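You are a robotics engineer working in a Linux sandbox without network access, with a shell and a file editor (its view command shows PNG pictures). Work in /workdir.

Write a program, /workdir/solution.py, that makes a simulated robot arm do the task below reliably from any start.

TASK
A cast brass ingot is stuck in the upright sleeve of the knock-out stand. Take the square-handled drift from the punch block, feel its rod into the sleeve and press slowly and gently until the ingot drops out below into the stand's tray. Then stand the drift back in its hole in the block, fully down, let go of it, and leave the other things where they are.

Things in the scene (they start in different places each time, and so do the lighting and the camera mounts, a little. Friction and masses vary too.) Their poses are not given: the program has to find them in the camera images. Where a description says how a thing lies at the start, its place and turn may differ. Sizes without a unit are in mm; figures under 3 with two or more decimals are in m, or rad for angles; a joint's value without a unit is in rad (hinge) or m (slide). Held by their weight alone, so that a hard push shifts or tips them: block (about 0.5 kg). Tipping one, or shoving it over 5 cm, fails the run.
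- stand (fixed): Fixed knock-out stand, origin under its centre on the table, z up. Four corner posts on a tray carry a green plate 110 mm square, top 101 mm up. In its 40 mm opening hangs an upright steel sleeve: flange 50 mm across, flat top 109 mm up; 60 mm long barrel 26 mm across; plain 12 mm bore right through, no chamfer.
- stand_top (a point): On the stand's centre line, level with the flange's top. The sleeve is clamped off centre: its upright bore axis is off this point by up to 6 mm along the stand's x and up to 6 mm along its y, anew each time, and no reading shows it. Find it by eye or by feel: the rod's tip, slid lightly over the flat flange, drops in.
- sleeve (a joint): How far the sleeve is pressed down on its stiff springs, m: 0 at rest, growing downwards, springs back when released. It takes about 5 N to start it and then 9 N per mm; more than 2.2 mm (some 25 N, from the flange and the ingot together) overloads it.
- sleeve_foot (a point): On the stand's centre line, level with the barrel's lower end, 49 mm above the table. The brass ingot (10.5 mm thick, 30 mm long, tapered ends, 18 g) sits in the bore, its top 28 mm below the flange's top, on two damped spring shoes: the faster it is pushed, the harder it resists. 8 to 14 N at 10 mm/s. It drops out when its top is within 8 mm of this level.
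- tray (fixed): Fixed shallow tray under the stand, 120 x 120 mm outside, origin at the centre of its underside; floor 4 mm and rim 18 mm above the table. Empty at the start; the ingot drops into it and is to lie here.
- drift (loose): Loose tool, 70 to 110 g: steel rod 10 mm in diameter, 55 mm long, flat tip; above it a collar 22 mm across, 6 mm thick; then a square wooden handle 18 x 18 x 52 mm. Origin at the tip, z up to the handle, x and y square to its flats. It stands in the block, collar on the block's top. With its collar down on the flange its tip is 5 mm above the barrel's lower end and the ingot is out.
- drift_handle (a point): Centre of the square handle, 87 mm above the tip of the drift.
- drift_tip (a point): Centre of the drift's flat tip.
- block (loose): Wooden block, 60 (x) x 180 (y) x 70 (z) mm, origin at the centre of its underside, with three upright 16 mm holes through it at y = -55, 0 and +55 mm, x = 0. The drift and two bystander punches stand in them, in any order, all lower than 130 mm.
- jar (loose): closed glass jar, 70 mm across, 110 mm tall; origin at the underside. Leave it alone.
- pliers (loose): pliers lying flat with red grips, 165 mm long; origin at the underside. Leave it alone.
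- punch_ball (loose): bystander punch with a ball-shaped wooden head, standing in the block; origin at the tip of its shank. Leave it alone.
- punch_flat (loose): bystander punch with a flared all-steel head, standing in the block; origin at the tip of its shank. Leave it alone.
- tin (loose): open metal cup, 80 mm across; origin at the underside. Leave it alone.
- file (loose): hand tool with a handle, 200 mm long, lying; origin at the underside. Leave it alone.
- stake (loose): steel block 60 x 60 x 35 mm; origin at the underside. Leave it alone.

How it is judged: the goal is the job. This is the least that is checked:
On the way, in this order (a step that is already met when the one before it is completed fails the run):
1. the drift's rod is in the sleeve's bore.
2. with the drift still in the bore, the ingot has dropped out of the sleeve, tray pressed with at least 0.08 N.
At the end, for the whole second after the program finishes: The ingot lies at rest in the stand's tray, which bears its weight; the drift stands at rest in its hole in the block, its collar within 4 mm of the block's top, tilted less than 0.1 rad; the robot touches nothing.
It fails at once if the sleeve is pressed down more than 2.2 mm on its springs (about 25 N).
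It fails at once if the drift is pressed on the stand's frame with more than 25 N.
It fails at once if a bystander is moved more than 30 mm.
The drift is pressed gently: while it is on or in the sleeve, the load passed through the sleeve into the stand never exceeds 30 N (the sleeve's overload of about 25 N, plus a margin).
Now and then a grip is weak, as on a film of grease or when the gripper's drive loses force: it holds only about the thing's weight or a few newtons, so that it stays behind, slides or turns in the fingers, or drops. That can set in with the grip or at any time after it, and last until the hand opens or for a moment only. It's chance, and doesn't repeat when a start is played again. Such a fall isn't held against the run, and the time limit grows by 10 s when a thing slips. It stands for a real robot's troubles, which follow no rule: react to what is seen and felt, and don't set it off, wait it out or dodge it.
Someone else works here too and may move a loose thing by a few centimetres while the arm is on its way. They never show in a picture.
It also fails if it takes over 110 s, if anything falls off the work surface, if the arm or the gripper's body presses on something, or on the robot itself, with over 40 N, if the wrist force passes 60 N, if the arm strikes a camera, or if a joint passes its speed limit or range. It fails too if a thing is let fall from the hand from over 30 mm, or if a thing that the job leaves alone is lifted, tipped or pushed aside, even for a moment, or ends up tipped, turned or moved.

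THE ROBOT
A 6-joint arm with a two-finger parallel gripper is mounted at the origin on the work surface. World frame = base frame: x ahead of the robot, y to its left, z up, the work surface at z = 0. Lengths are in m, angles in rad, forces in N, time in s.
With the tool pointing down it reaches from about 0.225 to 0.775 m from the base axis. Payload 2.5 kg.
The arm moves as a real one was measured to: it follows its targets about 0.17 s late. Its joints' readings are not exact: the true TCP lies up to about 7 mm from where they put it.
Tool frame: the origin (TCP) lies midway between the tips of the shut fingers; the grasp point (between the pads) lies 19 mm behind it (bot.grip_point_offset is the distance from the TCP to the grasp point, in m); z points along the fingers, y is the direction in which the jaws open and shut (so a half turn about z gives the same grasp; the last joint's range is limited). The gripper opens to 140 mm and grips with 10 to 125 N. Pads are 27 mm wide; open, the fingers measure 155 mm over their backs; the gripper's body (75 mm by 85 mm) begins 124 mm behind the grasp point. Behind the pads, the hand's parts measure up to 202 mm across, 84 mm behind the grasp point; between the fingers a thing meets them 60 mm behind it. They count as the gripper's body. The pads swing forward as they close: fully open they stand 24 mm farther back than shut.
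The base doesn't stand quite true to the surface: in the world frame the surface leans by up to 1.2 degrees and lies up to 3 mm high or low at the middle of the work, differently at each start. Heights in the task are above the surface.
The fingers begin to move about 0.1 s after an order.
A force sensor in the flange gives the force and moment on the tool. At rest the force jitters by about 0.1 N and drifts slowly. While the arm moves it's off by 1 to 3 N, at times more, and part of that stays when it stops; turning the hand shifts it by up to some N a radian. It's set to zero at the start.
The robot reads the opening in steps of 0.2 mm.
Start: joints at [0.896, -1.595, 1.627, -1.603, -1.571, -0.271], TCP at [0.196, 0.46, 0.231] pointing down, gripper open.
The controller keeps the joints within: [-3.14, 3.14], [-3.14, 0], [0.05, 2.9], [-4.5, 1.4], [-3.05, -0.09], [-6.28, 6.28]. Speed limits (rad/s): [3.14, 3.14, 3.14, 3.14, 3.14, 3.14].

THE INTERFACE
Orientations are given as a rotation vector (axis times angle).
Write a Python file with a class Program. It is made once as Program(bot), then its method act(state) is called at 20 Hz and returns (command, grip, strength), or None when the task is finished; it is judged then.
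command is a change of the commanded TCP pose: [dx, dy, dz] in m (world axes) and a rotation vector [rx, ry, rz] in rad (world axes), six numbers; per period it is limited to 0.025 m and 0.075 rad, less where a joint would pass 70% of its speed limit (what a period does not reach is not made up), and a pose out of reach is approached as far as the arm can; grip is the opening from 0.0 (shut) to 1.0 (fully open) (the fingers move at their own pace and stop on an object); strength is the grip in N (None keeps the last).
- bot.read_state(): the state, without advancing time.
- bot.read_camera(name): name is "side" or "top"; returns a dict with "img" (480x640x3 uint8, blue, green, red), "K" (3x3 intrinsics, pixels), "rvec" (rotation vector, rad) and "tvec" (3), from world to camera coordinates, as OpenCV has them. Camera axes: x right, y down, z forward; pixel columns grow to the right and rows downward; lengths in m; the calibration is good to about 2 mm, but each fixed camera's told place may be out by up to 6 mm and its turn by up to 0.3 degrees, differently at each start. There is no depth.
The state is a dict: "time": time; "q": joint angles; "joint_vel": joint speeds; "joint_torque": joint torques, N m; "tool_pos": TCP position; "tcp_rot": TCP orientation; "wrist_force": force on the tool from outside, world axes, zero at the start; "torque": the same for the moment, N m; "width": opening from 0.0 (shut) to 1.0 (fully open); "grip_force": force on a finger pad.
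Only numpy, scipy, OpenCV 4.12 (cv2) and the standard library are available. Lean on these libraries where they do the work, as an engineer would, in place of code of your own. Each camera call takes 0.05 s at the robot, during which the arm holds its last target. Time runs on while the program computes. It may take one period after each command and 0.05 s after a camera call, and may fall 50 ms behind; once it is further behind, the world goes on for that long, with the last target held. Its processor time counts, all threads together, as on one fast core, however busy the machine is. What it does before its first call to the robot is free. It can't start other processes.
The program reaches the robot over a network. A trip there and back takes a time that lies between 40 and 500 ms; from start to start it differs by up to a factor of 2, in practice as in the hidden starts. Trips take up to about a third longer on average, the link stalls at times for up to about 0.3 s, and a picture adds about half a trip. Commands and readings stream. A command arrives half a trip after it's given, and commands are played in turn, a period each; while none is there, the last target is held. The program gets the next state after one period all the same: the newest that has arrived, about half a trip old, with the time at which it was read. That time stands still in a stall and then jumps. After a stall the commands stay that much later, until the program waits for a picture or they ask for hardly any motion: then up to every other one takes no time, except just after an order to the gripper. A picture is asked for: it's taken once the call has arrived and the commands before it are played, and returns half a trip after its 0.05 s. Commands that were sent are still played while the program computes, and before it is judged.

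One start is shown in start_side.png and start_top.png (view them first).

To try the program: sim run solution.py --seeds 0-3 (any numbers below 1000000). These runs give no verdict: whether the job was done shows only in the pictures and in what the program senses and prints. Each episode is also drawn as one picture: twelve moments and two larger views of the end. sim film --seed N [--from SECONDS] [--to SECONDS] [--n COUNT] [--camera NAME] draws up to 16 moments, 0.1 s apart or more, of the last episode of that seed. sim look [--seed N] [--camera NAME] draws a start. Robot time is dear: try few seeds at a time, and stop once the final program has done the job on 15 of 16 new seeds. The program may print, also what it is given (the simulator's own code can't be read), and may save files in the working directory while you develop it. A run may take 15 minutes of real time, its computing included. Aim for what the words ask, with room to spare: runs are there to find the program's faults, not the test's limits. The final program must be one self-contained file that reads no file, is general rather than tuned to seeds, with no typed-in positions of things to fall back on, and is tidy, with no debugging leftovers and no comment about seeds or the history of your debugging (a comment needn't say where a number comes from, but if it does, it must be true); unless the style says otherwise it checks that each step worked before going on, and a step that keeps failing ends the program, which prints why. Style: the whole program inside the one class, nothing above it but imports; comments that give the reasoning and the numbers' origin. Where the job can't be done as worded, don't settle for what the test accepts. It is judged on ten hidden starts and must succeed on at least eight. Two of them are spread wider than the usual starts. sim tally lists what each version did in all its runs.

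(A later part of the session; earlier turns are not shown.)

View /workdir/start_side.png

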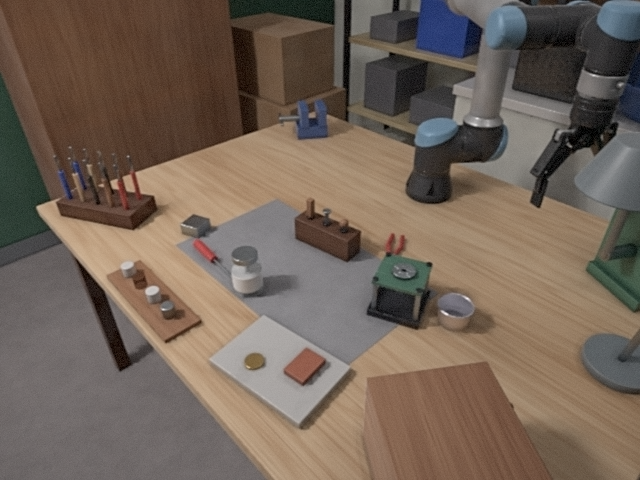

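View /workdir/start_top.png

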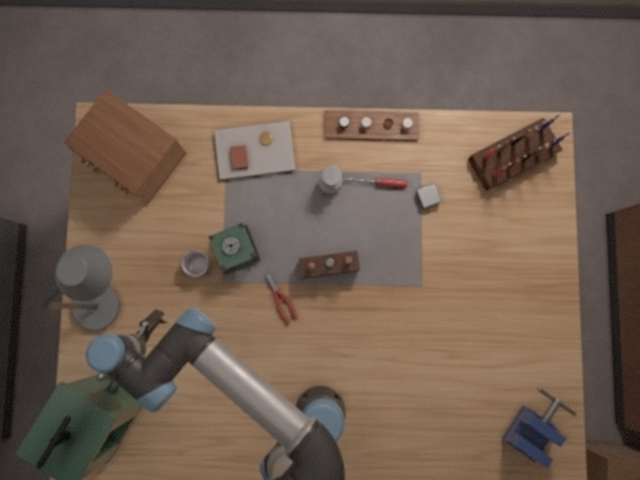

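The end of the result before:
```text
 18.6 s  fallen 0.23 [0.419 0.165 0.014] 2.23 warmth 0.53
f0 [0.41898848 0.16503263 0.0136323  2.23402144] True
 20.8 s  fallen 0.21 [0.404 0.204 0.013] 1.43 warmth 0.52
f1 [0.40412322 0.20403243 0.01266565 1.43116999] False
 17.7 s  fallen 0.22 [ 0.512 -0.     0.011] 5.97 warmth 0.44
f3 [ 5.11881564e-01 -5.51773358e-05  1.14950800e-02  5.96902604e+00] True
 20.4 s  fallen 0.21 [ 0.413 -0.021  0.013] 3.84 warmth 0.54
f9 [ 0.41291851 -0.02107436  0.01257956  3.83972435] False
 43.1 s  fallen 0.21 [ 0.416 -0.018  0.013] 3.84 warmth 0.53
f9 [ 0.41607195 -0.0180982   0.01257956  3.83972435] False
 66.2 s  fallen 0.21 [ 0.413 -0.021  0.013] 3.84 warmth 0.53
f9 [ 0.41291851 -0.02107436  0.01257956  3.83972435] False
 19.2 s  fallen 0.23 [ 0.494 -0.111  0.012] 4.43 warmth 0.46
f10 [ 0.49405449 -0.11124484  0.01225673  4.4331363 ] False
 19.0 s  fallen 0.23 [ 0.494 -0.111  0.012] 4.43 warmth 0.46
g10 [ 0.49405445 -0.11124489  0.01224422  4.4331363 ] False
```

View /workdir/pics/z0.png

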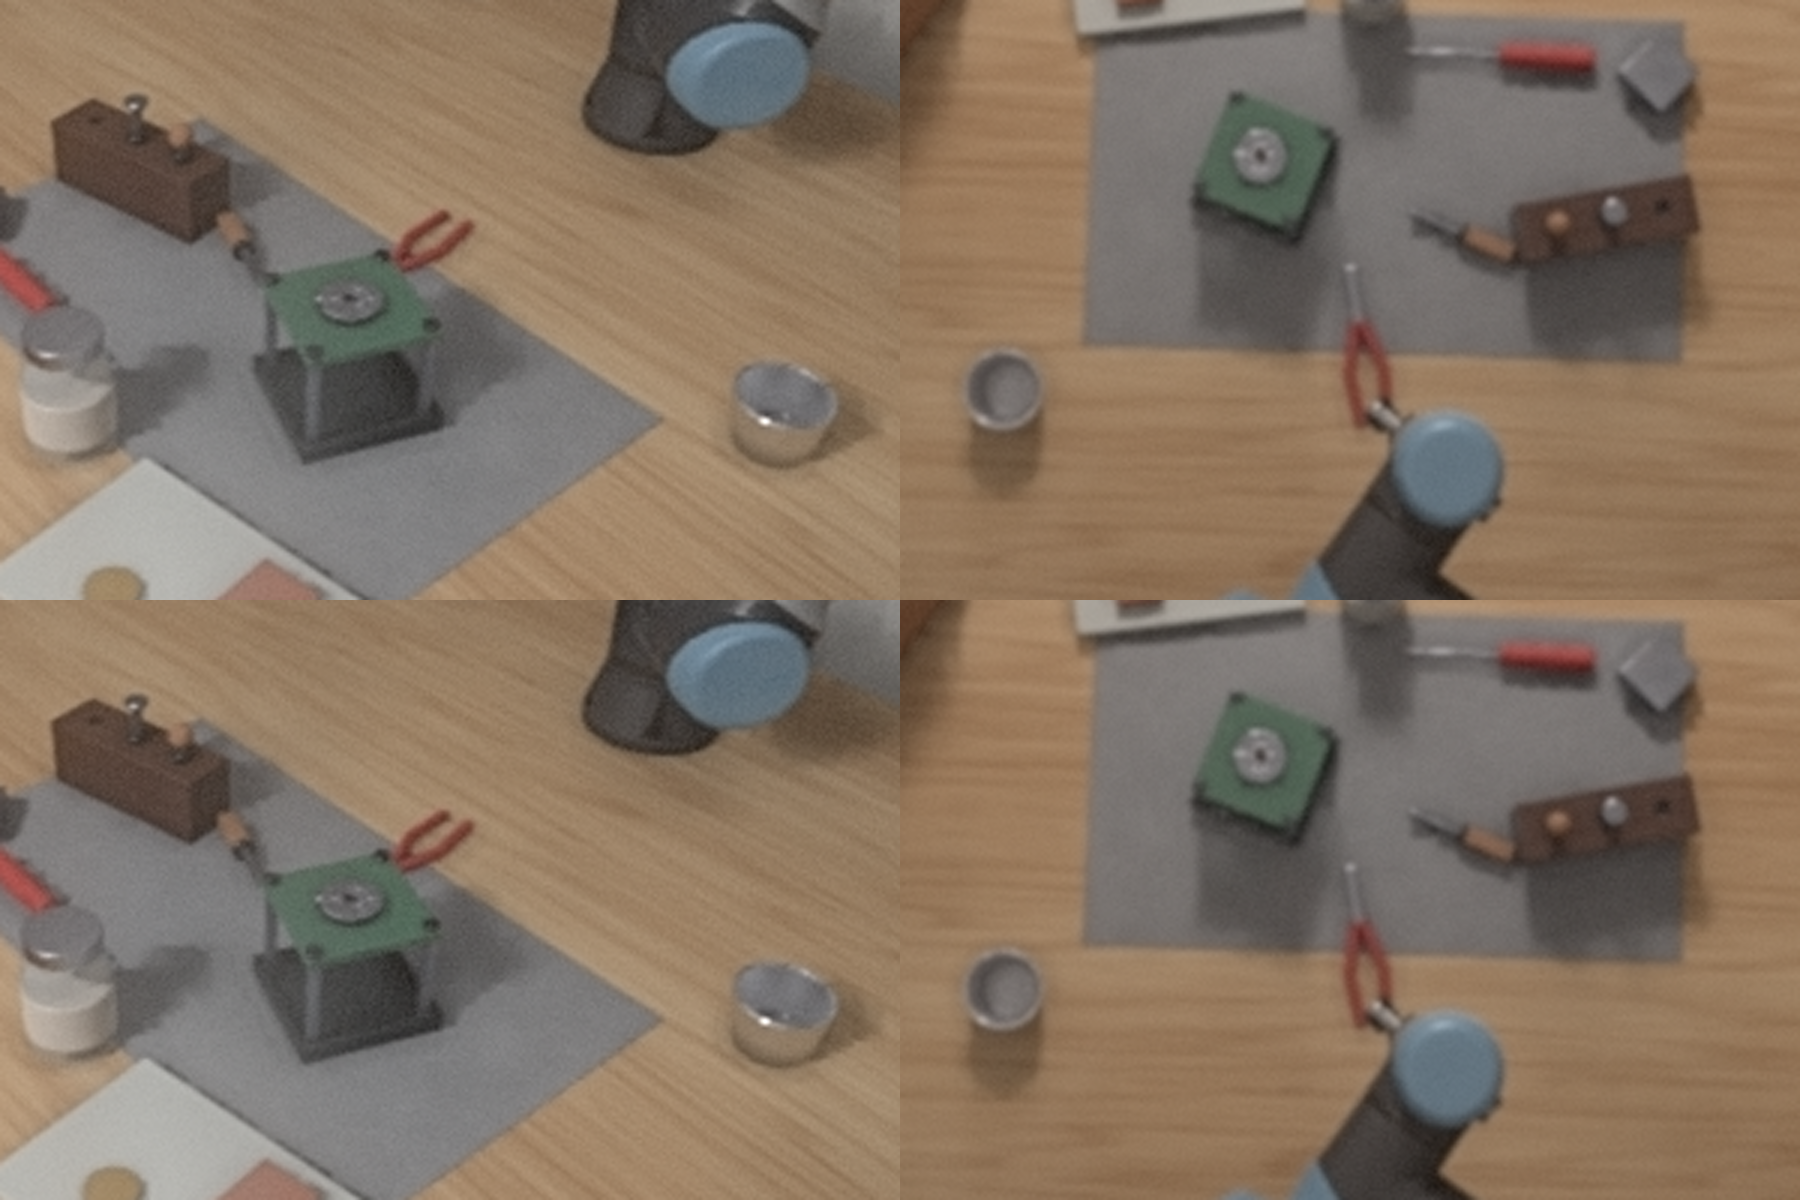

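```bash
cd /workdir; sed -n 1,470p solution.py
```

```bash
cd /workdir; sed -n '470,$p' solution.py
```

```text
import collections
import itertools

import cv2
import numpy as np
from scipy import ndimage, optimize
from scipy.spatial.transform import Rotation


class Program:
    """Knock the ingot out of the sleeve with the drift and stand the drift back in its block.

    The cameras' told poses and the arm's readings disagree by up to some 15 mm, and the bore
    leaves the rod 1 mm. So each camera is corrected on the spot by looking at the robot itself
    (fingers or rod from the side, the blue wrist cap from above), and the rest is done by feel.
    The job is a generator that yields one command per period. Lengths are in m, forces in N.
    """

    class Failed(Exception):
        """A step cannot be done; the program ends and prints why."""

    class Dropped(Exception):
        """The fingers have closed on nothing while they should hold the drift."""

    DT = 0.05
    UP = np.array([0.0, 0.0, 1.0])

    # From the task's description.
    BLOCK_TOP = 0.070
    FLANGE_TOP = 0.109
    HOLE_PITCH = 0.055
    ROD = 0.055
    FULL_OPENING = 0.140
    HANG = 0.068           # TCP to the tip with the handle's centre at the grasp point: 87 - 19 mm

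    # Measured in pictures.
    CAP_HEIGHT = 0.375     # blue wrist cap above the TCP
    STEEL_HEAD = 0.042     # the flared head's top above the block
    BALL_CENTRE = 0.026    # the ball's centre above the block

    # Chosen.
    CARRY = 0.155          # tip height under way: everything on the work area is below 130 mm
    HOVER = 0.165          # height of the empty fingers when the side camera measures them
    OPENING = 0.042        # 8 mm clear of the handle's corners, 11 mm of the next punch
    GRIP = 60.0            # holds several times the ingot's 14 N
    TOUCH = 2.5            # well above the sensor's noise in slow motion (about 0.3 N)
    SLIDE = 8.0            # load while feeling for the bore: a third of the sleeve's overload
    PRESS_LIMIT = 12.0     # the lag adds up to 8 N, and the sleeve is overloaded at 25 N

    def __init__(self, bot):
        self.bot = bot
        self.job = self.work()
        self.state = None
        self.forces = []
        self.zero = np.zeros(3)
        self.pos = self.rot = None      # the commanded TCP pose
        self.opening, self.strength = self.FULL_OPENING, self.GRIP
        self.where = "block"            # the drift: "block", "hand", "sleeve" or "lost"
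        self.firm = False               # no slip noticed since the last grip
        self.faltered = False           # the pads' force has dipped since the last grip
        self.ingot_out = False
        self.hang = np.array([0.0, 0.0, self.HANG])  # the drift's tip in the tool frame
        self.lean = 0.0                 # the drift's turn about the jaws' axis
        self.fix = {"side": np.zeros(3), "top": np.zeros(3)}  # camera corrections at the block
        self.block = self.slot = None   # (x, y, z of the top's centre, yaw); the drift's hole
        self.bore = None                # the bore's mouth

    def act(self, state):
        self.state = state
        self.forces = self.forces[-7:] + [np.asarray(state["wrist_force"], float)]
        if self.pos is None:
            self.pos = np.array(state["tool_pos"], float)
            self.rot = Rotation.from_rotvec(state["tcp_rot"])
        try:
            command = next(self.job)
        except StopIteration:
            return None
        except self.Failed as why:
            print("Stopped:", why)
            return None
        return command, self.opening / self.FULL_OPENING, self.strength

    def say(self, text):
        print("%5.1f s  %s" % (self.state["time"], text))

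    # ------------------------------------------------------------------ the job

    def work(self):
        """Take the step that fits where the drift is, until the job is done.

        A grip that has slipped is not used for pressing: the drift goes back into the block,
        which also sets it upright, and is gripped afresh.
        """
        self.survey()
        tries = collections.Counter()
        while True:
            if self.where == "block":
                step = self.locate_drift if self.ingot_out else self.take_from_block
            elif self.where == "hand":
                step = self.knock_out if self.firm and not self.ingot_out else self.put_back
            else:
                step = {"sleeve": self.take_from_sleeve, "table": self.take_from_table,
                        "lost": self.locate_drift}[self.where]
            tries[step] += 1
            if tries[step] > 5:
                raise self.Failed("%s keeps failing" % step.__name__)
            try:
                yield from step()
            except self.Dropped:
                self.say("the drift is not in the fingers")
                self.where = "lost"
            if step == self.locate_drift and self.where == "block" and self.ingot_out:
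                self.say("done: the ingot is out and the drift stands in its hole")
                return

    def survey(self):
        """Find the bore, the block and the drift's hole in both cameras, as they are told."""
        side, top = self.look("side"), self.look("top")
        self.side = side
        self.backdrop = {cam["name"]: self.tones(cam["img"]) for cam in (side, top)}
        bore_top = self.find_bore(top, (0.5, 0.0, self.FLANGE_TOP), (0.36, 0.62))
        bore_side = self.find_bore(side, bore_top, (0.08, 0.08))
        self.bore_pixels = self.project(side, bore_side), self.project(top, bore_top)
        self.disagreement = np.r_[bore_side - bore_top, 0.0]
        self.bore = (bore_side + bore_top) / 2
        in_side, in_top = self.find_block(side, top)
        self.slot = self.find_slot(side, in_side, top, in_top)
        self.block_pixels = self.project(side, in_side[:3]), self.project(top, in_top[:3])
        self.block = in_side
        self.calibrated = False

    def calibrate(self, rot):
        """Show the open hand to both cameras by the block, and place the block in the arm's coordinates."""
        for place in self.viewpoints(self.over(self.seat(), self.HOVER), self.HOVER, (0.035, 0.04)):
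            yield from self.move(place, rot, speed=0.35)
            side = self.look("side")
            fix = self.fix_by_fingers(side)
            if fix is not None:
                break
        else:
            raise self.Failed("the side camera does not show the fingers")
        top = self.look("top")
        self.fix, self.calibrated = {"side": fix, "top": self.fix_by_cap(top)}, True
        self.block[:3] = self.triangulate(self.corrected(side), self.corrected(top), self.block_pixels, self.BLOCK_TOP)
        return side

    def take_from_block(self):
        self.opening = self.OPENING
        rot = self.pointing_down(self.bearing(self.seat()) + np.pi / 4)   # the side camera sees both fingers
        if self.calibrated:
            yield from self.move(self.over(self.seat(), self.HOVER), rot)
            side = self.look("side")
        else:
            side = yield from self.calibrate(rot)
        if not self.block_in_place(self.corrected(side)):
            yield from self.find_moved_block()
            return
        yield from self.take(self.seat())
        yield from self.lift_out(self.seat())
        side = yield from self.inspect(self.seat())
        low = self.hang[2] - self.HANG
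        self.firm = abs(low) < 0.012 and abs(self.lean) < np.radians(4) and not self.grip_is_weak()
        if abs(low) < 0.007 and not self.faltered:
            # The collar lay on the block, so how the drift hangs tells the block's true height.
            self.block[:3] = self.on_plane(side, self.project(side, self.block[:3]), self.block[2] - low)

    def take_from_sleeve(self):
        yield from self.move(self.over(self.bore, self.pos[2]), self.pointing_down(self.facing(self.bore)))
        yield from self.take(self.sleeve_seat())
        yield from self.lift_out(self.bore)
        yield from self.inspect(self.bore)

    def take_from_table(self):
        """Pick up the fallen drift with the hand leaning 45 degrees towards the handle's end.

        Leaning as far the other way, the hand then holds it upright and can stand it in the block.
        """
        handle = self.fallen[:3]
        if not self.room_to_pick_up():
            raise self.Failed("the drift has fallen too close to the stand or the block to be picked up")
        self.opening = 0.034
        # Of the two ways round, take the one that leans the wrist towards y = 0 over the block.
        lean = np.copysign(np.pi / 4, -self.seat()[1])
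        rot = self.pointing_down(self.fallen[3] + (np.pi if lean > 0 else 0.0)) * Rotation.from_euler("y", lean)
        yield from self.move(self.over(handle, self.CARRY + self.HANG), rot, settle=False)
        # The pads' lower corners are 10 mm below the TCP: feel for the table, then back off.
        self.hang = np.zeros(3)
        yield from self.move(handle + 0.008 * self.UP, speed=0.15)
        yield from self.tare()
        yield from self.lower(handle[2] - 0.002, 0.0015, self.TOUCH)
        yield from self.move(self.state["tool_pos"] + 0.002 * self.UP, settle=False)
        for attempt in range(3):
            yield from self.close_fingers()
            if attempt == 2 or not self.grip_is_weak():
                break
            yield from self.open_fingers()
        self.where, self.firm, self.faltered = "hand", False, False
        self.lean, self.hang = lean, 0.087 * np.array([np.sin(lean), 0.0, np.cos(lean)])
        yield from self.move(self.over(self.pos, self.CARRY + self.HANG), speed=0.15, settle=False)

    def room_to_pick_up(self):
        """Whether the underside of the leaning hand clears the stand, the block and its punches."""
        behind = np.arange(0.0, 0.2, 0.005)
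        # Half the hand's width and thickness at the pads, the knuckles and the body, from pictures.
        width = np.interp(behind, (0.0, 0.06, 0.12, 0.145), (0.026, 0.032, 0.068, 0.045))
        under = np.interp(behind, (0.0, 0.06, 0.12, 0.145), (0.014, 0.016, 0.020, 0.040))
        points = np.vstack([np.c_[(behind + under) / np.sqrt(2), side * width, (behind - under) / np.sqrt(2)]
                            for side in (-1, -0.5, 0, 0.5, 1)])
        points = Rotation.from_euler("z", self.fallen[3]).apply(points) + self.fallen[:3]
        x, y, z = Rotation.from_euler("z", -self.block[3]).apply(points - self.block[:3]).T
        on_block = (abs(y) < 0.093) & (((abs(x) < 0.033) & (z < 0.005)) | ((abs(x) < 0.018) & (z < 0.05)))
        on_stand = (np.hypot(*(points - self.bore).T[:2]) < 0.08) & (points[:, 2] < self.bore[2] + 0.005)
        return not np.any(on_block | on_stand)

    def take(self, seat):
        """Grip the handle of the drift whose collar rests on seat."""
        grasp = seat + (self.HANG - self.ROD) * self.UP
        if self.pos[2] > grasp[2] + 0.02:
            yield from self.move(seat + 0.080 * self.UP, settle=False)   # 22 mm above the handle
        yield from self.move(grasp, speed=0.07)
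        start, turn, felt = self.rot, 0.0, []
        for attempt in range(4):
            yield from self.close_fingers()
            if self.gap() < 0.012:
                raise self.Dropped
            if attempt == 3 or (self.skew() < np.radians(10) and not self.grip_is_weak()):
                break
            self.say("gripping again (%.1f mm, %.0f N)" % (1e3 * self.gap(), self.state["grip_force"]))
            if not self.grip_is_weak():
                # One width tells how far the handle is turned, but only a second one which way.
                felt.append((turn, self.skew()))
                turns = np.radians(np.arange(-45, 45))
                turn = turns[np.argmin(sum((abs((turns - at + np.pi / 4) % (np.pi / 2) - np.pi / 4) - skew) ** 2
                                           for at, skew in felt))]
            yield from self.open_fingers()
            yield from self.move(grasp, Rotation.from_euler("z", turn) * start, settle=False)
        self.where, self.firm, self.faltered = "hand", True, False
        self.hang, self.lean = np.array([0.0, 0.0, self.HANG]), 0.0
        self.say("gripped (%.1f mm, %.0f N)" % (1e3 * self.gap(), self.state["grip_force"]))

    def lift_out(self, seat):
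        """Straight up out of the hole, then on to carrying height."""
        yield from self.move(self.over(self.pos, seat[2] + self.drop() + 0.008), speed=0.06, settle=False)
        yield from self.move(self.over(self.pos, self.CARRY + self.drop()), settle=False)

    def knock_out(self):
        """Bring the tip into the bore and press the ingot out; give way to put_back on a slip."""
        side, hang, lean = yield from self.show_drift(self.bore, self.fix["side"])
        top = self.look("top")
        # Up to some 4 mm are the errors of arm and camera, which differ from those at the block.
        if np.linalg.norm(hang - self.hang) > 0.008 or abs(lean - self.lean) > np.radians(3):
            self.say("the drift has moved in the fingers")
            self.firm = False
            return
        fix = self.fix["side"] + self.rot.apply(self.hang - hang)
        side = self.corrected(side, self.rot.apply(self.hang - hang))
        self.bore = self.triangulate(side, self.corrected(top, self.fix_by_cap(top)),
                                     self.bore_pixels, self.FLANGE_TOP)
        # The flange's height is known to about 4 mm until it has been touched.
        yield from self.approach(self.bore + 0.008 * self.UP)
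        if (yield from self.lower(self.bore[2] - 0.014, 0.0017, self.TOUCH)):
            if not (yield from self.feel_for_bore(side, fix)):
                self.firm = False
                yield from self.lift_out(self.bore)
                return
        self.say("the rod is in the bore")
        yield from self.press()

    def feel_for_bore(self, side, fix):
        """The tip has met the flange. Knowing its height, the side camera alone places the bore."""
        level = self.tip()[2]
        self.say("touched the flange %.1f mm from the expected height" % (1e3 * (level - self.bore[2])))
        yield from self.move(self.state["tool_pos"] + 0.001 * self.UP)
        if self.grip_is_weak() or level < self.bore[2] - 0.005:
            # The handle may have slid up between the pads before the touch was felt.
            yield from self.lift_out(self.bore)
            side, hang, lean = yield from self.show_drift(self.bore, fix)
            if abs(lean - self.lean) > np.radians(3):
                self.say("the drift has turned in the fingers")
                return False
            self.firm = self.hang[2] - hang[2] < 0.002
            level, self.hang = level + self.hang[2] - hang[2], hang
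            yield from self.approach(self.on_plane(side, self.bore_pixels[0], level) + 0.004 * self.UP)
        self.bore = self.on_plane(side, self.bore_pixels[0], level)
        self.say("bore seen %s mm away" % np.round(1e3 * (self.bore - self.tip())[:2], 1))
        yield from self.move_tip(self.over(self.bore, self.tip(commanded=True)[2]), speed=0.02)
        if not (yield from self.lower(level - self.play(), 0.0013, self.TOUCH)):
            return True
        if not self.firm or self.grip_is_weak():
            self.say("the grip is too weak to slide the tip")
            return False
        return (yield from self.spiral())

    def spiral(self):
        """Slide the tip over the flange, lightly loaded, until it drops into the bore."""
        for _ in range(14):
            yield from self.tick(self.keep_load() * self.UP)
        # Turns 1.3 mm apart cannot miss the 2 mm wide patch in which the rod fits.
        angle = np.linspace(0, 4 * 2 * np.pi, 400)
        path = self.pos[:2] + (0.0013 * angle / (2 * np.pi))[:, None] * np.c_[np.cos(angle), np.sin(angle)]
        run = np.r_[0, np.cumsum(np.linalg.norm(np.diff(path, axis=0), axis=1))]
        for s in np.arange(0, run[-1], 0.0035 * self.DT):
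            force = self.force()
            if force[2] < 0.4 * self.SLIDE or np.hypot(*force[:2]) > 0.8 * self.SLIDE:
                # The commands have run on meanwhile: go back to where it was felt.
                yield from self.move(np.r_[self.state["tool_pos"][:2], self.pos[2]], settle=False)
                yield from self.wait(0.4)
                if not (yield from self.lower(self.bore[2] - self.play(), 0.0016, 0.75 * self.SLIDE)):
                    self.say("dropped in %s mm from where it was seen" % np.round(1e3 * (self.tip() - self.bore)[:2], 1))
                    return True
            # The sleeve gives 0.3 mm at this load; much more is the handle sliding between the pads.
            if self.bore[2] - self.tip()[2] > 0.003:
                self.say("the drift slides in the fingers")
                return False
            goal = [np.interp(s, run, path[:, k]) for k in (0, 1)] - self.pos[:2]
            yield from self.tick(np.r_[np.clip(goal, -0.0003, 0.0003), self.keep_load()])
        self.say("the bore was not found within 5 mm")
        return False

    def keep_load(self):
        """The height step that holds the sliding load: 10 N/mm and 0.5 s of lag allow 0.1 mm/s per N."""
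        return 0.00009 * (self.force()[2] - self.SLIDE) * self.DT

    def press(self):
        """Push the ingot down until the collar lands on the flange; then the ingot must be out."""
        # 5 mm/s takes about 3 N, with a first peak of 7 N. The last 7 mm go at half that pace.
        yield from self.lower(self.bore[2] - self.ROD + 0.007, 0.0022, self.PRESS_LIMIT)
        # A slipping handle runs 7 mm before the fingertips bear on the collar.
        landed = yield from self.lower(self.bore[2] - self.ROD - 0.014, 0.0011, max(5.0, self.force()[2] + 3.0))
        depth = self.bore[2] - self.tip()[2]
        self.ingot_out = landed and depth > self.ROD - 0.006
        self.say("%s at a depth of %.1f mm" % ("collar on the flange" if self.ingot_out else "press failed", 1e3 * depth))
        self.bore[:2] = self.tip()[:2]
        yield from self.move(self.over(self.pos, self.state["tool_pos"][2] + 0.0005), settle=False)
        if self.ingot_out and (self.grip_is_weak() or depth > self.ROD + 0.005):
            self.where = "sleeve"
            yield from self.open_fingers()
            yield from self.take(self.bore)
        self.firm = False
        yield from self.lift_out(self.bore)

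    def put_back(self):
        """Stand the drift in its hole, collar down, and let go."""
        # Where to try next if the tip meets the block's top: the hole leaves it 3 mm all round.
        angles = self.bearing(self.seat()) + np.radians([0, 180, 60, 240, 120, 300])
        misses = [0.0045 * np.array([np.cos(a), np.sin(a), 0.0]) for a in angles]
        side = yield from self.inspect(self.seat())
        if not self.block_in_place(side):
            yield from self.find_moved_block()
            return
        for offset in [np.zeros(3)] + misses:
            seat = self.seat() + offset
            yield from self.approach(seat + 0.005 * self.UP)
            if not (yield from self.lower(seat[2] - self.play(), 0.002, self.TOUCH)):
                break
            self.say("the tip met the block's top")
            yield from self.move(self.over(self.pos, seat[2] + self.drop() + 0.005), settle=False)
        else:
            raise self.Failed("the drift's hole in the block cannot be found")
        yield from self.lower(seat[2] - self.ROD + 0.003, 0.0035, 2 * self.TOUCH)
        yield from self.lower(seat[2] - self.ROD - self.play(), 0.0012, self.TOUCH)
        short = self.tip()[2] - (seat[2] - self.ROD)
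        self.say("collar down at %.1f mm" % (1e3 * short))
        if short > 0.015:
            self.say("the rod sticks in the block's hole")
            yield from self.lift_out(seat)
            return
        yield from self.move(self.over(self.pos, self.state["tool_pos"][2]), settle=False)
        self.where = "block"
        yield from self.open_fingers()
        yield from self.move(self.over(self.pos, self.HOVER), speed=0.15, settle=False)

    def park(self):
        """Draw back towards the base, out of both cameras' view of the work."""
        yield from self.move(self.over(self.pos, max(self.pos[2], self.CARRY + self.HANG + 0.02)), settle=False)
        yield from self.move(np.r_[0.29 * self.pos[:2] / np.hypot(*self.pos[:2]), self.pos[2]],
                             self.pointing_down(self.facing(self.pos)))

    def find_moved_block(self):
        self.say("the block is not where it was")
        yield from self.park()
        self.refind_block(self.corrected(self.look("side")), self.corrected(self.look("top")))

    def refind_block(self, side, top):
        """The table is flat, so the block keeps its height and the side camera places it."""
        found = self.find_block(side, top, near=self.block)[0]
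        turn = (found[3] - self.block[3] + np.pi / 2) % np.pi - np.pi / 2
        self.block = np.r_[found[:3], self.block[3] + turn]

    def block_in_place(self, side):
        pose, support = self.fit_block(side, self.block, 25)
        if support < 0.5 or np.linalg.norm(pose[:2] - self.block[:2]) > 0.005:
            return False
        self.block = pose
        return True

    def locate_drift(self):
        """With the hand empty, see whether the drift stands in the block or in the sleeve."""
        self.opening = self.OPENING
        yield from self.park()
        side, top = self.corrected(self.look("side")), self.corrected(self.look("top"))
        self.refind_block(side, top)
        if self.handle_stands(top, self.seat()):
            self.where = "block"
        elif self.handle_stands(top, self.sleeve_seat()):
            self.where = "sleeve"
        else:
            self.where, self.fallen = "table", self.find_fallen(top)

    # ------------------------------------------------------------------ the drift in the hand

    def seat(self):
        return self.hole(self.block, self.slot)

    def hole(self, block, index):
        return block[:3] + self.HOLE_PITCH * (index - 1) * np.array([-np.sin(block[3]), np.cos(block[3]), 0.0])

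    def gap(self):
        return self.state["width"] * self.FULL_OPENING

    def skew(self):
        """How far the handle is turned in the pads; friction can hold it so, on two of its edges."""
        # Widths read at full grip with the hand turned by known angles; the pads give about 2 mm.
        return np.radians(np.interp(1e3 * self.gap(), (16.5, 18.3, 20.2, 21.4, 21.9, 22.4), (0, 8, 17, 25, 31, 42)))

    def grip_is_weak(self):
        return self.state["grip_force"] < 0.7 * self.GRIP

    def tip(self, commanded=False):
        return (self.pos if commanded else self.state["tool_pos"]) + self.rot.apply(self.hang)

    def bearing(self, point):
        towards = self.side["C"] - point[:3]
        return np.arctan2(towards[1], towards[0])

    def facing(self, point):
        """The yaw with one finger's back to the side camera.

        The drift can only slide and turn in the plane of the pads, which is then seen face on.
        """
        return self.bearing(point) + np.pi / 2

    def upright(self, point):
        return self.pointing_down(self.facing(point)) * Rotation.from_euler("y", -self.lean)

    def holding_at(self, tip):
        rot = self.upright(tip)
        return tip - rot.apply(self.hang), rot

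    def drop(self):
        return -self.rot.apply(self.hang)[2]

    def sleeve_seat(self):
        """Where the collar is when the drift stands in the sleeve: on the flange, or held up by the ingot."""
        return self.bore + (0.0 if self.ingot_out else self.ROD - 0.028) * self.UP

    def play(self):
        """How deep the tip must go to prove it is in a hole: the handle may slide, down to the collar."""
        return np.clip(self.hang[2] - self.ROD - 0.006, 0.0, 0.025) + 0.004

    def viewpoints(self, point, lowest, size):
        """Three places near point, best first, to show a thing of this half width and height.

        The shiny rod vanishes before the grey mat and the fingers before the black tray, but both
        stand out before the light, yellow table.
        """
        across = np.array([-np.sin(self.bearing(point)), np.cos(self.bearing(point)), 0.0])
        window = np.array([u * across + z * self.UP for u in np.linspace(-size[0], size[0], 9)
                           for z in np.linspace(-0.012, size[1], 20)])
        tips = np.array([self.over(point, lowest + z) + u * across
```

```text
        tips = np.array([self.over(point, lowest + z) + u * across
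                         for u in np.linspace(-0.06, 0.06, 7) for z in np.linspace(0.0, 0.09, 7)])
        behind = self.sample(self.backdrop["side"], self.project(self.corrected(self.side), tips[:, None] + window))
        merit = np.percentile(behind @ [1.0, 0.0, 0.5], 8, axis=1) - 1.5 * np.linalg.norm(tips - point, axis=1)
        for _ in range(3):
            best = tips[merit.argmax()]
            merit[np.linalg.norm(tips - best, axis=1) < 0.035] = -np.inf
            yield best

    def show_drift(self, point, fix):
        """Hold the drift up near point and measure it: the corrected picture, hang and lean."""
        for tip in self.viewpoints(point, self.CARRY, (0.015, 0.07)):
            yield from self.move(*self.holding_at(tip))
            side = self.corrected(self.look("side"), fix)
            seen = self.find_drift(side)
            if seen is not None:
                self.say("at %s seen %s mm, %.1f deg" % (np.round(1e3 * (tip - point)), np.round(1e3 * seen[0], 1), np.degrees(seen[1])))
                return (side, *seen)
        raise self.Failed("the drift cannot be seen in the fingers")

    def inspect(self, point):
        """Take the drift as it now sits in the fingers. A lean under 1.5 degrees is the measurement's own."""
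        side, self.hang, lean = yield from self.show_drift(point, self.fix["side"])
        self.lean = lean if abs(lean) > np.radians(1.5) else 0.0
        return side

    def approach(self, tip):
        """Bring the upright drift over a point, then down to it, ready to feel."""
        yield from self.move(*self.holding_at(self.over(tip, self.tip(commanded=True)[2])), settle=False)
        yield from self.move_tip(tip, speed=0.09)
        yield from self.tare()

    # ------------------------------------------------------------------ motion and touch

    @staticmethod
    def pointing_down(yaw):
        return Rotation.from_euler("xz", [np.pi, yaw])

    @staticmethod
    def over(point, height):
        return np.array([point[0], point[1], height])

    def tick(self, shift=(0.0, 0.0, 0.0), turn=(0.0, 0.0, 0.0)):
        """One period. Every command passes here, so a lost drift is noticed at once."""
        self.pos = self.pos + shift
        self.rot = Rotation.from_rotvec(turn) * self.rot
        yield np.r_[shift, turn]
        if self.where == "hand":
            if self.gap() < 0.010:
                raise self.Dropped
            if self.grip_is_weak() and not self.faltered:
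                self.say("the grip falters (%.0f N)" % self.state["grip_force"])
                self.faltered, self.strength = True, 125.0

    def wait(self, seconds):
        for _ in range(round(seconds / self.DT)):
            yield from self.tick()

    def move(self, pos, rot=None, speed=0.3, settle=True):
        """A straight move with a half-cosine profile, at most 1 m/s^2 so as not to shake the drift."""
        shift = pos - self.pos
        turn = np.zeros(3) if rot is None else (rot * self.rot.inv()).as_rotvec()
        length = np.linalg.norm(shift)
        seconds = max(np.pi / 2 * length / (1.3 * speed), np.pi / 2 * np.linalg.norm(turn) / 1.4,
                      np.pi * np.sqrt(length / 2))
        for part in np.diff(0.5 - 0.5 * np.cos(np.linspace(0, np.pi, int(seconds / self.DT) + 2))):
            yield from self.tick(shift * part, turn * part)
        if settle:
            for _ in range(40):
                off = (Rotation.from_rotvec(self.state["tcp_rot"]) * self.rot.inv()).magnitude()
                if np.linalg.norm(self.state["tool_pos"] - self.pos) < 0.0004 and off < 0.004:
                    return
                yield from self.tick()
            if np.linalg.norm(self.state["tool_pos"] - self.pos) > 0.003:
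                raise self.Failed("the arm does not reach its target")

    def move_tip(self, tip, speed):
        yield from self.move(tip - self.rot.apply(self.hang), speed=speed)

    def tare(self):
        """The sensor's offset changes with every move and turn, so it is taken anew before each touch."""
        yield from self.wait(0.3)
        self.zero = np.mean(self.forces[-6:], axis=0)

    def force(self):
        return np.mean(self.forces[-2:], axis=0) - self.zero

    def creep(self, floor, lead, speed):
        """One period downwards, never more than lead below the last reported height.

        Readings are old and the link may stall; the lead bounds the force all the same, since the
        arm yields 1 mm to 15 N. A side load above the noise is the wall of a hole: give way to it.
        """
        goal = max(floor, self.tip()[2] - lead) - self.tip(commanded=True)[2]
        side = self.force()[:2]
        size = np.hypot(*side)
        give = 0.00015 * self.DT * side * max(size - 0.8, 0.0) / max(size, 0.8)
        yield from self.tick(np.r_[give, np.clip(goal, -speed * self.DT, 0.0)])

    def lower(self, floor, lead, limit):
        """Lower the tip to floor; True if it met more than limit on the way."""
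        for _ in range(400):
            if self.force()[2] > limit:
                return True
            if self.tip()[2] < floor + lead / 2:
                return False
            yield from self.creep(floor, lead, lead / 0.4)
        raise self.Failed("the arm does not follow its commands")

    def close_fingers(self):
        """Slowly and softly first, so that the handle turns square to the pads and the block stays put."""
        self.strength = 15.0
        for opening in np.linspace(0.030, 0.012, 13):
            self.opening = opening
            yield from self.tick()
        self.opening = 0.0
        yield from self.wait(0.1)
        self.strength = self.GRIP
        for _ in range(24):
            yield from self.tick()
            if not self.grip_is_weak():
                break
        yield from self.wait(0.15)

    def open_fingers(self):
        self.opening = self.OPENING
        for _ in range(60):
            yield from self.tick()
            if self.gap() > self.OPENING - 0.004:
                return
        raise self.Failed("the fingers do not open")

    # ------------------------------------------------------------------ camera geometry

    def look(self, name):
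        shot = self.bot.read_camera(name)
        rot = cv2.Rodrigues(np.asarray(shot["rvec"], float))[0]
        return {"name": name, "img": np.float32(shot["img"]), "K": np.asarray(shot["K"], float),
                "R": rot, "C": -rot.T @ np.ravel(shot["tvec"])}

    def corrected(self, cam, fix=None):
        """The camera shifted into the arm's own coordinates; near one spot a shift covers all errors."""
        return dict(cam, C=cam["C"] + (self.fix[cam["name"]] if fix is None else fix))

    @staticmethod
    def project(cam, points):
        q = (np.asarray(points) - cam["C"]) @ cam["R"].T @ cam["K"].T
        return q[..., :2] / q[..., 2:]

    @staticmethod
    def on_plane(cam, pixel, height):
        ray = cam["R"].T @ np.linalg.solve(cam["K"], [pixel[0], pixel[1], 1.0])
        return cam["C"] + ray * (height - cam["C"][2]) / ray[2]

    def triangulate(self, side, top, pixels, nominal):
        """The point on the side camera's ray (the better corrected one) nearest the top camera's ray."""
        def miss(height):
            return np.sum((self.project(top, self.on_plane(side, pixels[0], height)) - pixels[1]) ** 2)
        height = optimize.minimize_scalar(miss, bounds=(nominal - 0.02, nominal + 0.02), method="bounded").x
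        self.say("triangulated %.1f, miss %.1f px" % (1e3 * (height - nominal), np.sqrt(miss(height))))
        return self.on_plane(side, pixels[0], height)

    @staticmethod
    def sample(img, pixels):
        grid = np.float32(pixels).reshape(-1, pixels.shape[-2], 2)
        values = cv2.remap(img, grid, None, cv2.INTER_LINEAR, borderMode=cv2.BORDER_REPLICATE)
        return values.reshape(pixels.shape[:-1] + img.shape[2:])

    def plan_view(self, cam, centre, half, step):
        """The picture resampled on a level plane, and the point under each of its cells."""
        x, y = (centre[k] + np.arange(-half[k], half[k] + step / 2, step) for k in (0, 1))
        points = np.stack(np.meshgrid(x, y, [centre[2]], indexing="ij"), -1)[:, :, 0]
        return self.sample(cam["img"], self.project(cam, points)), points

    # ------------------------------------------------------------------ fitting outlines

    @staticmethod
    def box(x, y, z):
        return np.array(list(itertools.product(x, y, z)))

    @staticmethod
    def lathe(*profile):
        a = np.linspace(0, 2 * np.pi, 20, endpoint=False)
        return np.vstack([np.c_[r * np.cos(a), r * np.sin(a), np.full(20, z)] for r, z in profile])

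    def hull(self, cam, solid):
        return cv2.convexHull(np.float32(self.project(cam, solid)))[:, 0]

    def outline(self, cam, solids, hiders, step):
        """Pixels along the joint silhouette of convex solids, clear of the hiders, and outward normals."""
        hulls = [self.hull(cam, solid) for solid in solids + hiders]
        points, normals = [], []
        for i, hull in enumerate(hulls[:len(solids)]):
            sides = np.roll(hull, -1, 0) - hull
            lengths = np.linalg.norm(sides, axis=1)
            run = np.r_[0, np.cumsum(lengths)]
            s = np.arange(step / 2, run[-1], step)
            k = np.searchsorted(run, s) - 1
            along = sides[k] / lengths[k, None]
            p = hull[k] + along * (s - run[k])[:, None]
            n = np.c_[along[:, 1], -along[:, 0]]
            n *= np.sign(((p - hull.mean(0)) * n).sum(1))[:, None]
            others = hulls[:i] + hulls[i + 1:]
            keep = [all(cv2.pointPolygonTest(o, (x, y), True) < -1.0 for o in others) for x, y in p.tolist()]
            points.append(p[keep])
            normals.append(n[keep])
        return np.vstack(points), np.vstack(normals)

    @staticmethod
    def tones(img):
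        """Log brightness and two colour ratios: steps in these depend little on the lighting."""
        b, g, r = cv2.split(cv2.GaussianBlur(img, (0, 0), 0.6))
        light = (b + g + r) / 3 + 15
        return cv2.merge([np.log(light), 2 * (r - g) / light, 2 * (g - b) / light])

    def contrast(self, tones, pixels, normals):
        step = self.sample(tones, pixels + 1.3 * normals) - self.sample(tones, pixels - 1.3 * normals)
        return np.sqrt(np.einsum("...k,...k", step, step))

    def scan(self, tones, points, normals, reach, weights=None):
        """The whole-pixel shift that lays most of an outline on edges, and its score."""
        shifts = np.mgrid[-reach:reach + 1, -reach:reach + 1].reshape(2, -1).T
        score = np.average(np.minimum(self.contrast(tones, shifts[:, None] + points, normals), 0.3), 1, weights)
        return shifts[score.argmax()], score.max()

    def edges(self, cam, points, normals, reach):
        """Distance along each normal to the strongest edge, to a fraction of a pixel, and its weight."""
        s = np.arange(-reach - 1, reach + 1.01, 0.25)
        profile = self.sample(cam["img"], points[:, None] + s[:, None] * normals[:, None])
        profile = ndimage.gaussian_filter1d(profile, 1.5, axis=0)
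        step, s = profile[:, 8:] - profile[:, :-8], s[4:-4]
        grey = step.mean(-1, keepdims=True)
        # Colour counts threefold: wood against a shadow differs in little else.
        strength = np.linalg.norm(grey + 3 * (step - grey), axis=-1)
        weight = np.minimum(2 * strength.max(1) / (profile.mean((1, 2)) + 15), 1.0)
        strength *= abs(s - s[strength.argmax(1), None]) < 1.3
        crest = np.clip(strength - 0.6 * strength.max(1, keepdims=True), 0, None) + 1e-9
        return (crest * s).sum(1) / crest.sum(1), weight

    def snap(self, cam, points, normals, slopes, weights=1.0, reaches=(2.0, 1.5, 1.2)):
        """Lay an outline on the edges: the change of its parameters, and which of its points fit.

        slopes tell how each point moves in the picture with each parameter. A free margin all
        round takes up the way blur makes dark things look thinner.
        """
        jac = np.c_[np.einsum("ni,nim->nm", normals, slopes), np.ones(len(points))]
        x = np.zeros(jac.shape[1])
        prior = np.r_[np.full(len(x) - 1, 1e-3), 1.0]
        for reach in reaches:
            distance, clarity = self.edges(cam, points + slopes @ x[:-1], normals, reach)
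            weight = weights * clarity
            distance += jac[:, :-1] @ x[:-1]
            a, b = np.vstack([weight[:, None] * jac, np.diag(prior)]), np.r_[weight * distance, 0 * prior]
            x = optimize.least_squares(lambda v: a @ v - b, x, lambda v: a.copy(), loss="cauchy",
                                       f_scale=0.3, x_scale="jac", max_nfev=10).x
        return x[:-1], (abs(jac @ x - distance) < 0.7) & (clarity > 0.3)

    # ------------------------------------------------------------------ finding things

    def find_bore(self, cam, centre, half):
        """The dark dot in the grey disc (50 mm) on the green plate (110 mm)."""
        img, points = self.plan_view(cam, centre, half, 0.002)
        green = (img[..., 1] - np.maximum(img[..., 0], img[..., 2])) / (img.mean(-1) + 10)
        r = np.hypot(*np.mgrid[-23:24, -23:24]) * 0.002
        disc, ring = r < 0.021, (r > 0.031) & (r < 0.046)
        score = cv2.filter2D(np.clip(green / 0.15, 0, 1), -1, ring / ring.sum() - disc / disc.sum())
        if score.max() < 0.35:
            raise self.Failed("the %s camera does not show the stand" % cam["name"])
        flange = points[np.unravel_index(score.argmax(), score.shape)]
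        img, points = self.plan_view(cam, flange, (0.025, 0.025), 0.0005)
        light = img.mean(-1)
        dots = cv2.GaussianBlur(np.minimum(light, np.median(light)), (0, 0), 6)
        inner = np.linalg.norm(points - flange, axis=-1) < 0.013
        bore = points[inner][dots[inner].argmin()]
        for _ in range(5):
            d = np.linalg.norm(points - bore, axis=-1)
            steel = np.percentile(light[(d > 0.009) & (d < 0.014)], 30)
            darkness = np.clip(steel - light - 0.15 * (steel - light[d < 0.004].min()), 1e-6, None)
            bore = np.average(points[d < 0.009], axis=0, weights=darkness[d < 0.009])
        return bore

    def guess_blocks(self, top, height):
        """Likely poses, best first: a dark reddish 60 x 180 mm patch with light heads, lighter around."""
        cell = 0.003
        img, points = self.plan_view(top, (0.5, 0.0, height), (0.40, 0.70), cell)
        img = cv2.GaussianBlur(img, (0, 0), 0.7)
        light = np.log(img.mean(-1) + 5)
        red = (img[..., 2] - img[..., 1]) / (img.mean(-1) + 10)
        dark = np.float32((light < np.median(light) - 0.15) & (red > 0.06))
        within_reach = np.hypot(points[..., 0], points[..., 1]) < 0.8
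        cells = 2.0 * np.argwhere(((cv2.blur(dark, (17, 17)) > 0.4) & within_reach)[::2, ::2])
        if not len(cells):
            return
        brightest = cv2.dilate(light, np.ones((5, 5), np.uint8))
< truncated lines 295-304 >
...::-1])
                for layer, spots in ((light, face), (red, face), (light, rim), (brightest, holes)))
            level = np.median(wood, axis=1, keepdims=True)
            scores.append(np.minimum(heads - level, 0.4).mean(1) + 2 * np.minimum(around - level, 0.3).mean(1)
                          - 2 * abs(wood - level).mean(1) + 2 * np.minimum(tint, 0.2).mean(1))
        scores = np.array(scores)
        for _ in range(8):
            j, i = np.unravel_index(scores.argmax(), scores.shape)
            yield np.r_[points[tuple(cells[i].astype(int))], yaws[j]]
            scores[:, np.linalg.norm(cells - cells[i], axis=1) < 0.04 / cell] = -np.inf

    def find_block(self, side, top, near=None):
        """The block's pose in each camera: the guess whose outline both cameras bear out best."""
        between = self.disagreement if near is None else 0.0
        trials = []
        for guess in self.guess_blocks(top, self.BLOCK_TOP if near is None else near[2]):
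            if near is not None and np.linalg.norm(guess[:2] - near[:2]) > 0.15:
                continue
            # The side view's larger outline pulls in from farther, so it is fitted first.
            in_side, from_side = self.fit_block(side, guess + between, 12, (-0.07, 0.0, 0.07))
            in_top, from_top = self.fit_block(top, in_side - between, 4)
            if from_side > 0.5 and from_top > 0.6 and abs(in_side[3] - in_top[3]) < 0.06:
                trials.append((from_side + from_top, in_side, in_top))
                if from_side + from_top > 1.7:
                    break
        if not trials:
            raise self.Failed("the cameras do not show the block")
        return max(trials, key=lambda trial: trial[0])[1:]

    def block_body(self, pose):
        corners = self.box((-0.03, 0.03), (-0.09, 0.09), (-self.BLOCK_TOP, 0.0))
        return Rotation.from_euler("z", pose[3]).apply(corners) + pose[:3]

    def block_outline(self, cam, pose, step):
        """The rims of the faces turned to the camera, with weights; from above, the sides are mere slivers."""
        heads = [self.lathe((0.012, 0.0), (0.012, 0.045)) + self.hole(pose, i) for i in range(3)]
        corners = self.block_body(pose).reshape(2, 2, 2, 3)
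        centre, faces = corners.mean((0, 1, 2)), []
        for axis, end in itertools.product((0, 1, 2) if cam["name"] == "side" else (2,), (0, 1)):
            face = corners.take(end, axis).reshape(4, 3)
            outward, towards = face.mean(0) - centre, cam["C"] - face.mean(0)
            if outward @ towards > 0.1 * np.linalg.norm(outward) * np.linalg.norm(towards):
                faces.append(face)
        rims = [self.outline(cam, [face], heads, step) for face in faces]
        points, normals = (np.vstack(part) for part in zip(*rims))
        # Edges between two faces come up twice, and are faint in flat light or blurred by a glint.
        silhouette = self.hull(cam, np.vstack(faces))
        outer = np.array([cv2.pointPolygonTest(silhouette, point, True) < 0.1 for point in points.tolist()])
        return points, normals, np.where(outer, 1.0, 0.25)

    def fit_block(self, cam, pose, reach, turns=(0.0,)):
        """Fit x, y and yaw to the block's edges; also the share of them that the picture bears out."""
        tones, trials = self.tones(cam["img"]), []
        for turn in turns:
            points, normals, weights = self.block_outline(cam, pose + [0, 0, 0, turn], 3.0)
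            trials.append(self.scan(tones, points, normals, reach, weights) + (turn,))
        shift, _, turn = max(trials, key=lambda trial: trial[1])
        pose = np.r_[self.on_plane(cam, self.project(cam, pose[:3]) + shift, pose[2]), pose[3] + turn]
        for _ in range(2):
            points, normals, weights = self.block_outline(cam, pose, 1.0)
            if cam["name"] == "top":
                # Beside the near edges run those of the slivers; the far ones are unambiguous.
                far = ((points - self.project(cam, cam["C"] - self.UP)) * normals).sum(1) > 0
                points, normals, weights = points[far], normals[far], weights[far]
            # How each outline point moves with x, y and yaw: an affine map fitted to the corners.
            corners = self.project(cam, self.block_body(pose))
            moved = [self.project(cam, self.block_body(pose + 1e-3 * np.eye(4)[k])) for k in (0, 1, 3)]
            motion = (np.stack(moved, -1) - corners[..., None]).reshape(8, 6) / 1e-3
            affine = np.linalg.lstsq(np.c_[corners, np.ones(8)], motion, rcond=None)[0]
            slopes = (np.c_[points, np.ones(len(points))] @ affine).reshape(-1, 2, 3)
            (dx, dy, dyaw), fits = self.snap(cam, points, normals, slopes, weights)
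            pose = pose + [dx, dy, 0.0, dyaw]
        return pose, fits[weights == 1.0].mean()

    def warmth(self, cam, point):
        """Red less blue over brightness around a point: about 0.5 on the handles' wood, 0.1 on steel."""
        b, g, r = self.sample(cam["img"], self.project(cam, point + self.lathe((0.004, 0.0)))).mean(0)
        return 3 * (r - b) / (b + g + r), (b + g + r) / 3

    def handle_stands(self, top, seat):
        warmth, light = self.warmth(top, seat + 0.052 * self.UP)
        wood = np.median([self.warmth(top, self.hole(self.block, i))[1] for i in (-0.45, 0.5, 1.5, 2.45)])
        self.say("warmth %.2f light %.2f" % (warmth, light / wood))
        return warmth > 0.35 and light > 1.15 * wood

    def find_slot(self, side, in_side, top, in_top):
        """Which hole holds the drift.

        From above only the steel head stands out. For the other two, both orders are drawn as the
        side camera would see them, and the one whose wood lies on the redder pixels is taken.
        """
        steel = int(np.argmin([self.warmth(top, self.hole(in_top, i) + self.STEEL_HEAD * self.UP)[0]
                               for i in range(3)]))
        other, wood = 1, 2
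        collar = (self.lathe((0.011, 0.0), (0.011, 0.006)), other)
        sphere = [(0.012 * np.cos(a), self.BALL_CENTRE + 0.012 * np.sin(a)) for a in np.linspace(-1.4, 1.4, 7)]
        flat = [collar, (self.lathe((0.006, 0.0), (0.006, 0.036)), other),
                (self.lathe((0.012, 0.036), (0.012, self.STEEL_HEAD)), other)]
        ball = [collar, (self.lathe((0.006, 0.0), (0.006, 0.02)), other), (self.lathe(*sphere), wood)]
        drift = [collar, (self.lathe((0.009, 0.006), (0.009, 0.058)), wood)]
        far_first = sorted(range(3), key=lambda i: -np.linalg.norm(self.hole(in_side, i) - side["C"]))
        origin, zoom, size = self.project(side, in_side[:3]) - 60, 3, 360
        slots, drawings = [i for i in range(3) if i != steel], []
        for slot in slots:
            parts = [(self.block_body(in_side), other)]
            for i in far_first:
                shape = flat if i == steel else drift if i == slot else ball
                parts += [(solid + self.hole(in_side, i), label) for solid, label in shape]
            drawing = np.zeros((size, size), np.uint8)
            for solid, label in parts:
                cv2.fillConvexPoly(drawing, np.int32(np.round((self.hull(side, solid) - origin) * zoom)), label)
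            drawings.append(drawing)
        img = self.sample(side["img"], origin + np.dstack(np.meshgrid(np.arange(size), np.arange(size))) / zoom)
        redness = img[..., 2] - img[..., 0]
        votes = [redness[(drawings[k] == wood) & (drawings[1 - k] == other)].mean() for k in (0, 1)]
        return slots[int(np.argmax(votes))]

    def find_fallen(self, top):
        """The handle's centre and the yaw from tip to handle of the drift lying on the table."""
        height = (self.block[2] - self.BLOCK_TOP + self.bore[2] - self.FLANGE_TOP) / 2 + 0.010
        solids = [self.box((-0.026, 0.026), (-0.009, 0.009), (-0.009, 0.009)),
                  self.box((-0.032, -0.026), (-0.010, 0.010), (-0.010, 0.010)),
                  self.box((-0.087, -0.032), (-0.005, 0.005), (-0.003, 0.003))]
        novel = self.tones(top["img"]) - self.backdrop["top"]

        def best_match(centre, yaws, reach):
            matches = []
            for yaw in yaws:
                placed = [Rotation.from_euler("z", yaw).apply(solid) + centre for solid in solids]
                shift, score = self.scan(novel, *self.outline(top, placed, [], 2.0), reach)
                matches.append((score, self.on_plane(top, self.project(top, centre) + shift, height), yaw))
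            return max(matches, key=lambda match: match[0])

        # Spots of the handle's size that are redder than in the first picture, reddest first.
        img, points = self.plan_view(dict(top, img=novel), (0.54, 0.0, height), (0.22, 0.45), 0.003)
        spots = cv2.GaussianBlur(img[..., 1], (0, 0), 3) - cv2.GaussianBlur(img[..., 1], (0, 0), 9)
        # Strong changes over 40 mm wide are the arm, now or then.
        arm = ndimage.binary_opening(np.linalg.norm(img, axis=-1) > 0.45, np.ones((13, 13)), border_value=1)
        spots[ndimage.binary_dilation(arm, iterations=12)] = -np.inf
        for _ in range(4):
            centre = points[np.unravel_index(spots.argmax(), spots.shape)]
            spots[np.linalg.norm(points - centre, axis=-1) < 0.05] = -np.inf
            _, centre, yaw = best_match(centre, np.radians(np.arange(0, 360, 10)), 3)
            score, centre, yaw = best_match(centre, yaw + np.radians(np.arange(-6, 7, 2)), 2)
            self.say("fallen %.2f %s %.2f warmth %.2f" % (score, np.round(centre, 3), yaw, self.warmth(top, centre)[0]))
            if score > 0.17 and 0.35 < self.warmth(top, centre)[0] < 0.65:
                return np.r_[centre, yaw]
        raise self.Failed("the drift has fallen and cannot be seen lying on the table")

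    def pads(self, low, high, margin=0.0):
        """The two fingertips, 26 x 6 mm in the pictures, from low to high above their ends."""
        half = self.gap() / 2
        back = 0.024 * (self.gap() / self.FULL_OPENING) ** 2   # they swing back 24 mm when fully open
        boxes = [self.box((-0.013 - margin, 0.013 + margin), (s * (half - margin), s * (half + 0.006 + margin)),
                          (-low - back, -high - back)) for s in (-1, 1)]
        return [self.rot.apply(corners) + self.pos for corners in boxes]

    def fix_by_fingers(self, side):
        """The side camera's correction that puts the open fingers where the arm has them."""
        points, normals = self.outline(side, self.pads(0.0, 0.04), self.pads(0.028, 0.07, 0.004), 0.7)
        shift, _ = self.scan(self.tones(side["img"]), points, normals, 10)
        fine, fits = self.snap(side, points + shift, normals, np.tile(np.eye(2), (len(points), 1, 1)))
        self.say("fingers %.2f" % fits.mean())
        if fits.mean() < 0.75:
            return None
        distance = (self.pos - side["C"]) @ side["R"][2]
        return -side["R"].T @ np.r_[shift + fine, 0.0] * distance / side["K"][0, 0]

    def fix_by_cap(self, top):
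        """The top camera's correction from the round blue cap, which lies on the tool's axis."""
        cap = self.pos - self.rot.apply([0.0, 0.0, self.CAP_HEIGHT])
        img, points = self.plan_view(top, cap, (0.07, 0.07), 0.001)
        blue = (img[..., 0] - img[..., 2]) / (img.mean(-1) + 10) > 0.15
        labels, count = ndimage.label(ndimage.binary_fill_holes(blue))
        patch = labels == np.median(labels[55:86, 55:86])
        if not count or not 30 < np.sqrt(patch.sum() / np.pi) < 42:   # its radius is 36 mm
            raise self.Failed("the top camera does not show the wrist's cap")
        return cap - points[patch].mean(0)

    def drift_outline(self, side, hang, lean, step):
        frame = self.rot * Rotation.from_euler("y", lean)
        tip = self.pos + self.rot.apply(hang)
        rod, collar, handle = (frame.apply(self.lathe((r, -low), (r, -high))) + tip for r, low, high in (
            (0.005, 0.0, self.ROD), (0.011, self.ROD, self.ROD + 0.006), (0.010, self.ROD + 0.006, 0.113)))
        return self.outline(side, [rod, collar], [handle] + self.pads(0.0, 0.06), step)

    def pad_plane(self, side, hang):
        """The pixel of a point in the hand, and the pixels per metre along the tool's x and z there."""
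        pixels = self.project(side, self.pos + self.rot.apply(hang + [[0, 0, 0], [1e-3, 0, 0], [0, 0, 1e-3]]))
        return pixels[0], (pixels[1:] - pixels[0]).T / 1e-3

    def find_drift(self, side):
        """The tip's place and the rod's lean in the plane of the pads, or None if no rod is seen.

        The drift can slide up to its collar or down to the handle's end, and swing about the pads.
        The rod is a stripe that was not in the first picture; where it comes out from under the dark
        collar tells how low it hangs.
        """
        novel = self.tones(side["img"]) - self.backdrop["side"]
        pivot = np.array([0.0, 0.0, -0.015])
        u, v = np.meshgrid(np.arange(-24, 25) * 1e-3, np.arange(8, 135) * 1e-3)   # 1 mm cells
        trials = []
        for lean in self.lean + np.radians(np.r_[-30:-6:2, -6:6:1, 6:31:2]):
            cells = pivot + np.dstack([u, 0 * u, v]) @ Rotation.from_euler("y", lean).as_matrix().T
            strip = self.sample(novel, self.project(side, self.pos + cells @ self.rot.as_matrix().T))
            middle, cells = strip[:, 10:-10], cells[:, 10:-10]
            stripe = np.minimum(*(np.linalg.norm(middle - flank, axis=-1) for flank in (strip[:, :-20], strip[:, 20:])))
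            stripe = cv2.blur(np.minimum(stripe / 0.2, 1.0), (5, 39))
            light = cv2.blur(middle[..., 0], (5, 5))
            rows = np.arange(10, len(cells) - 45)
            collar = np.tanh((light[rows + 3] - light[rows - 3]) / 0.8)
            # Seen from 35 degrees above, the collar's near rim hides 7 mm of the rod's 55.
            tips = cells[rows] + 0.048 * np.array([np.sin(lean), 0.0, np.cos(lean)])
            score = (stripe[rows + 24] + collar - 0.3 * abs(lean - self.lean)
                     - 2.0 * np.linalg.norm(tips - self.hang, axis=-1))
            best = np.unravel_index(score.argmax(), score.shape)
            trials.append((score[best], tips[best], lean))
        score, hang, lean = max(trials, key=lambda trial: trial[0])
        coarse = hang
        for _ in range(3):
            points, normals = self.drift_outline(side, hang, lean, 0.7)
            tip, scale = self.pad_plane(side, hang)
            x, z = np.linalg.solve(scale, (points - tip).T)
            slopes = np.dstack([np.tile(scale, (len(points), 1, 1)), np.c_[z, -x] @ scale.T])
            (dx, dz, turn), fits = self.snap(side, points, normals, slopes, reaches=(1.2, 1.0))
            hang, lean = hang + [dx, 0.0, dz], lean + turn
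        self.say("refined by %s" % np.round(1e3 * (hang - coarse), 1))
        self.say("drift score %.2f support %.2f" % (score, fits.mean()))
        return (hang, lean) if score > 0.7 and fits.mean() > 0.85 and np.linalg.norm(hang - coarse) < 0.005 else None
```

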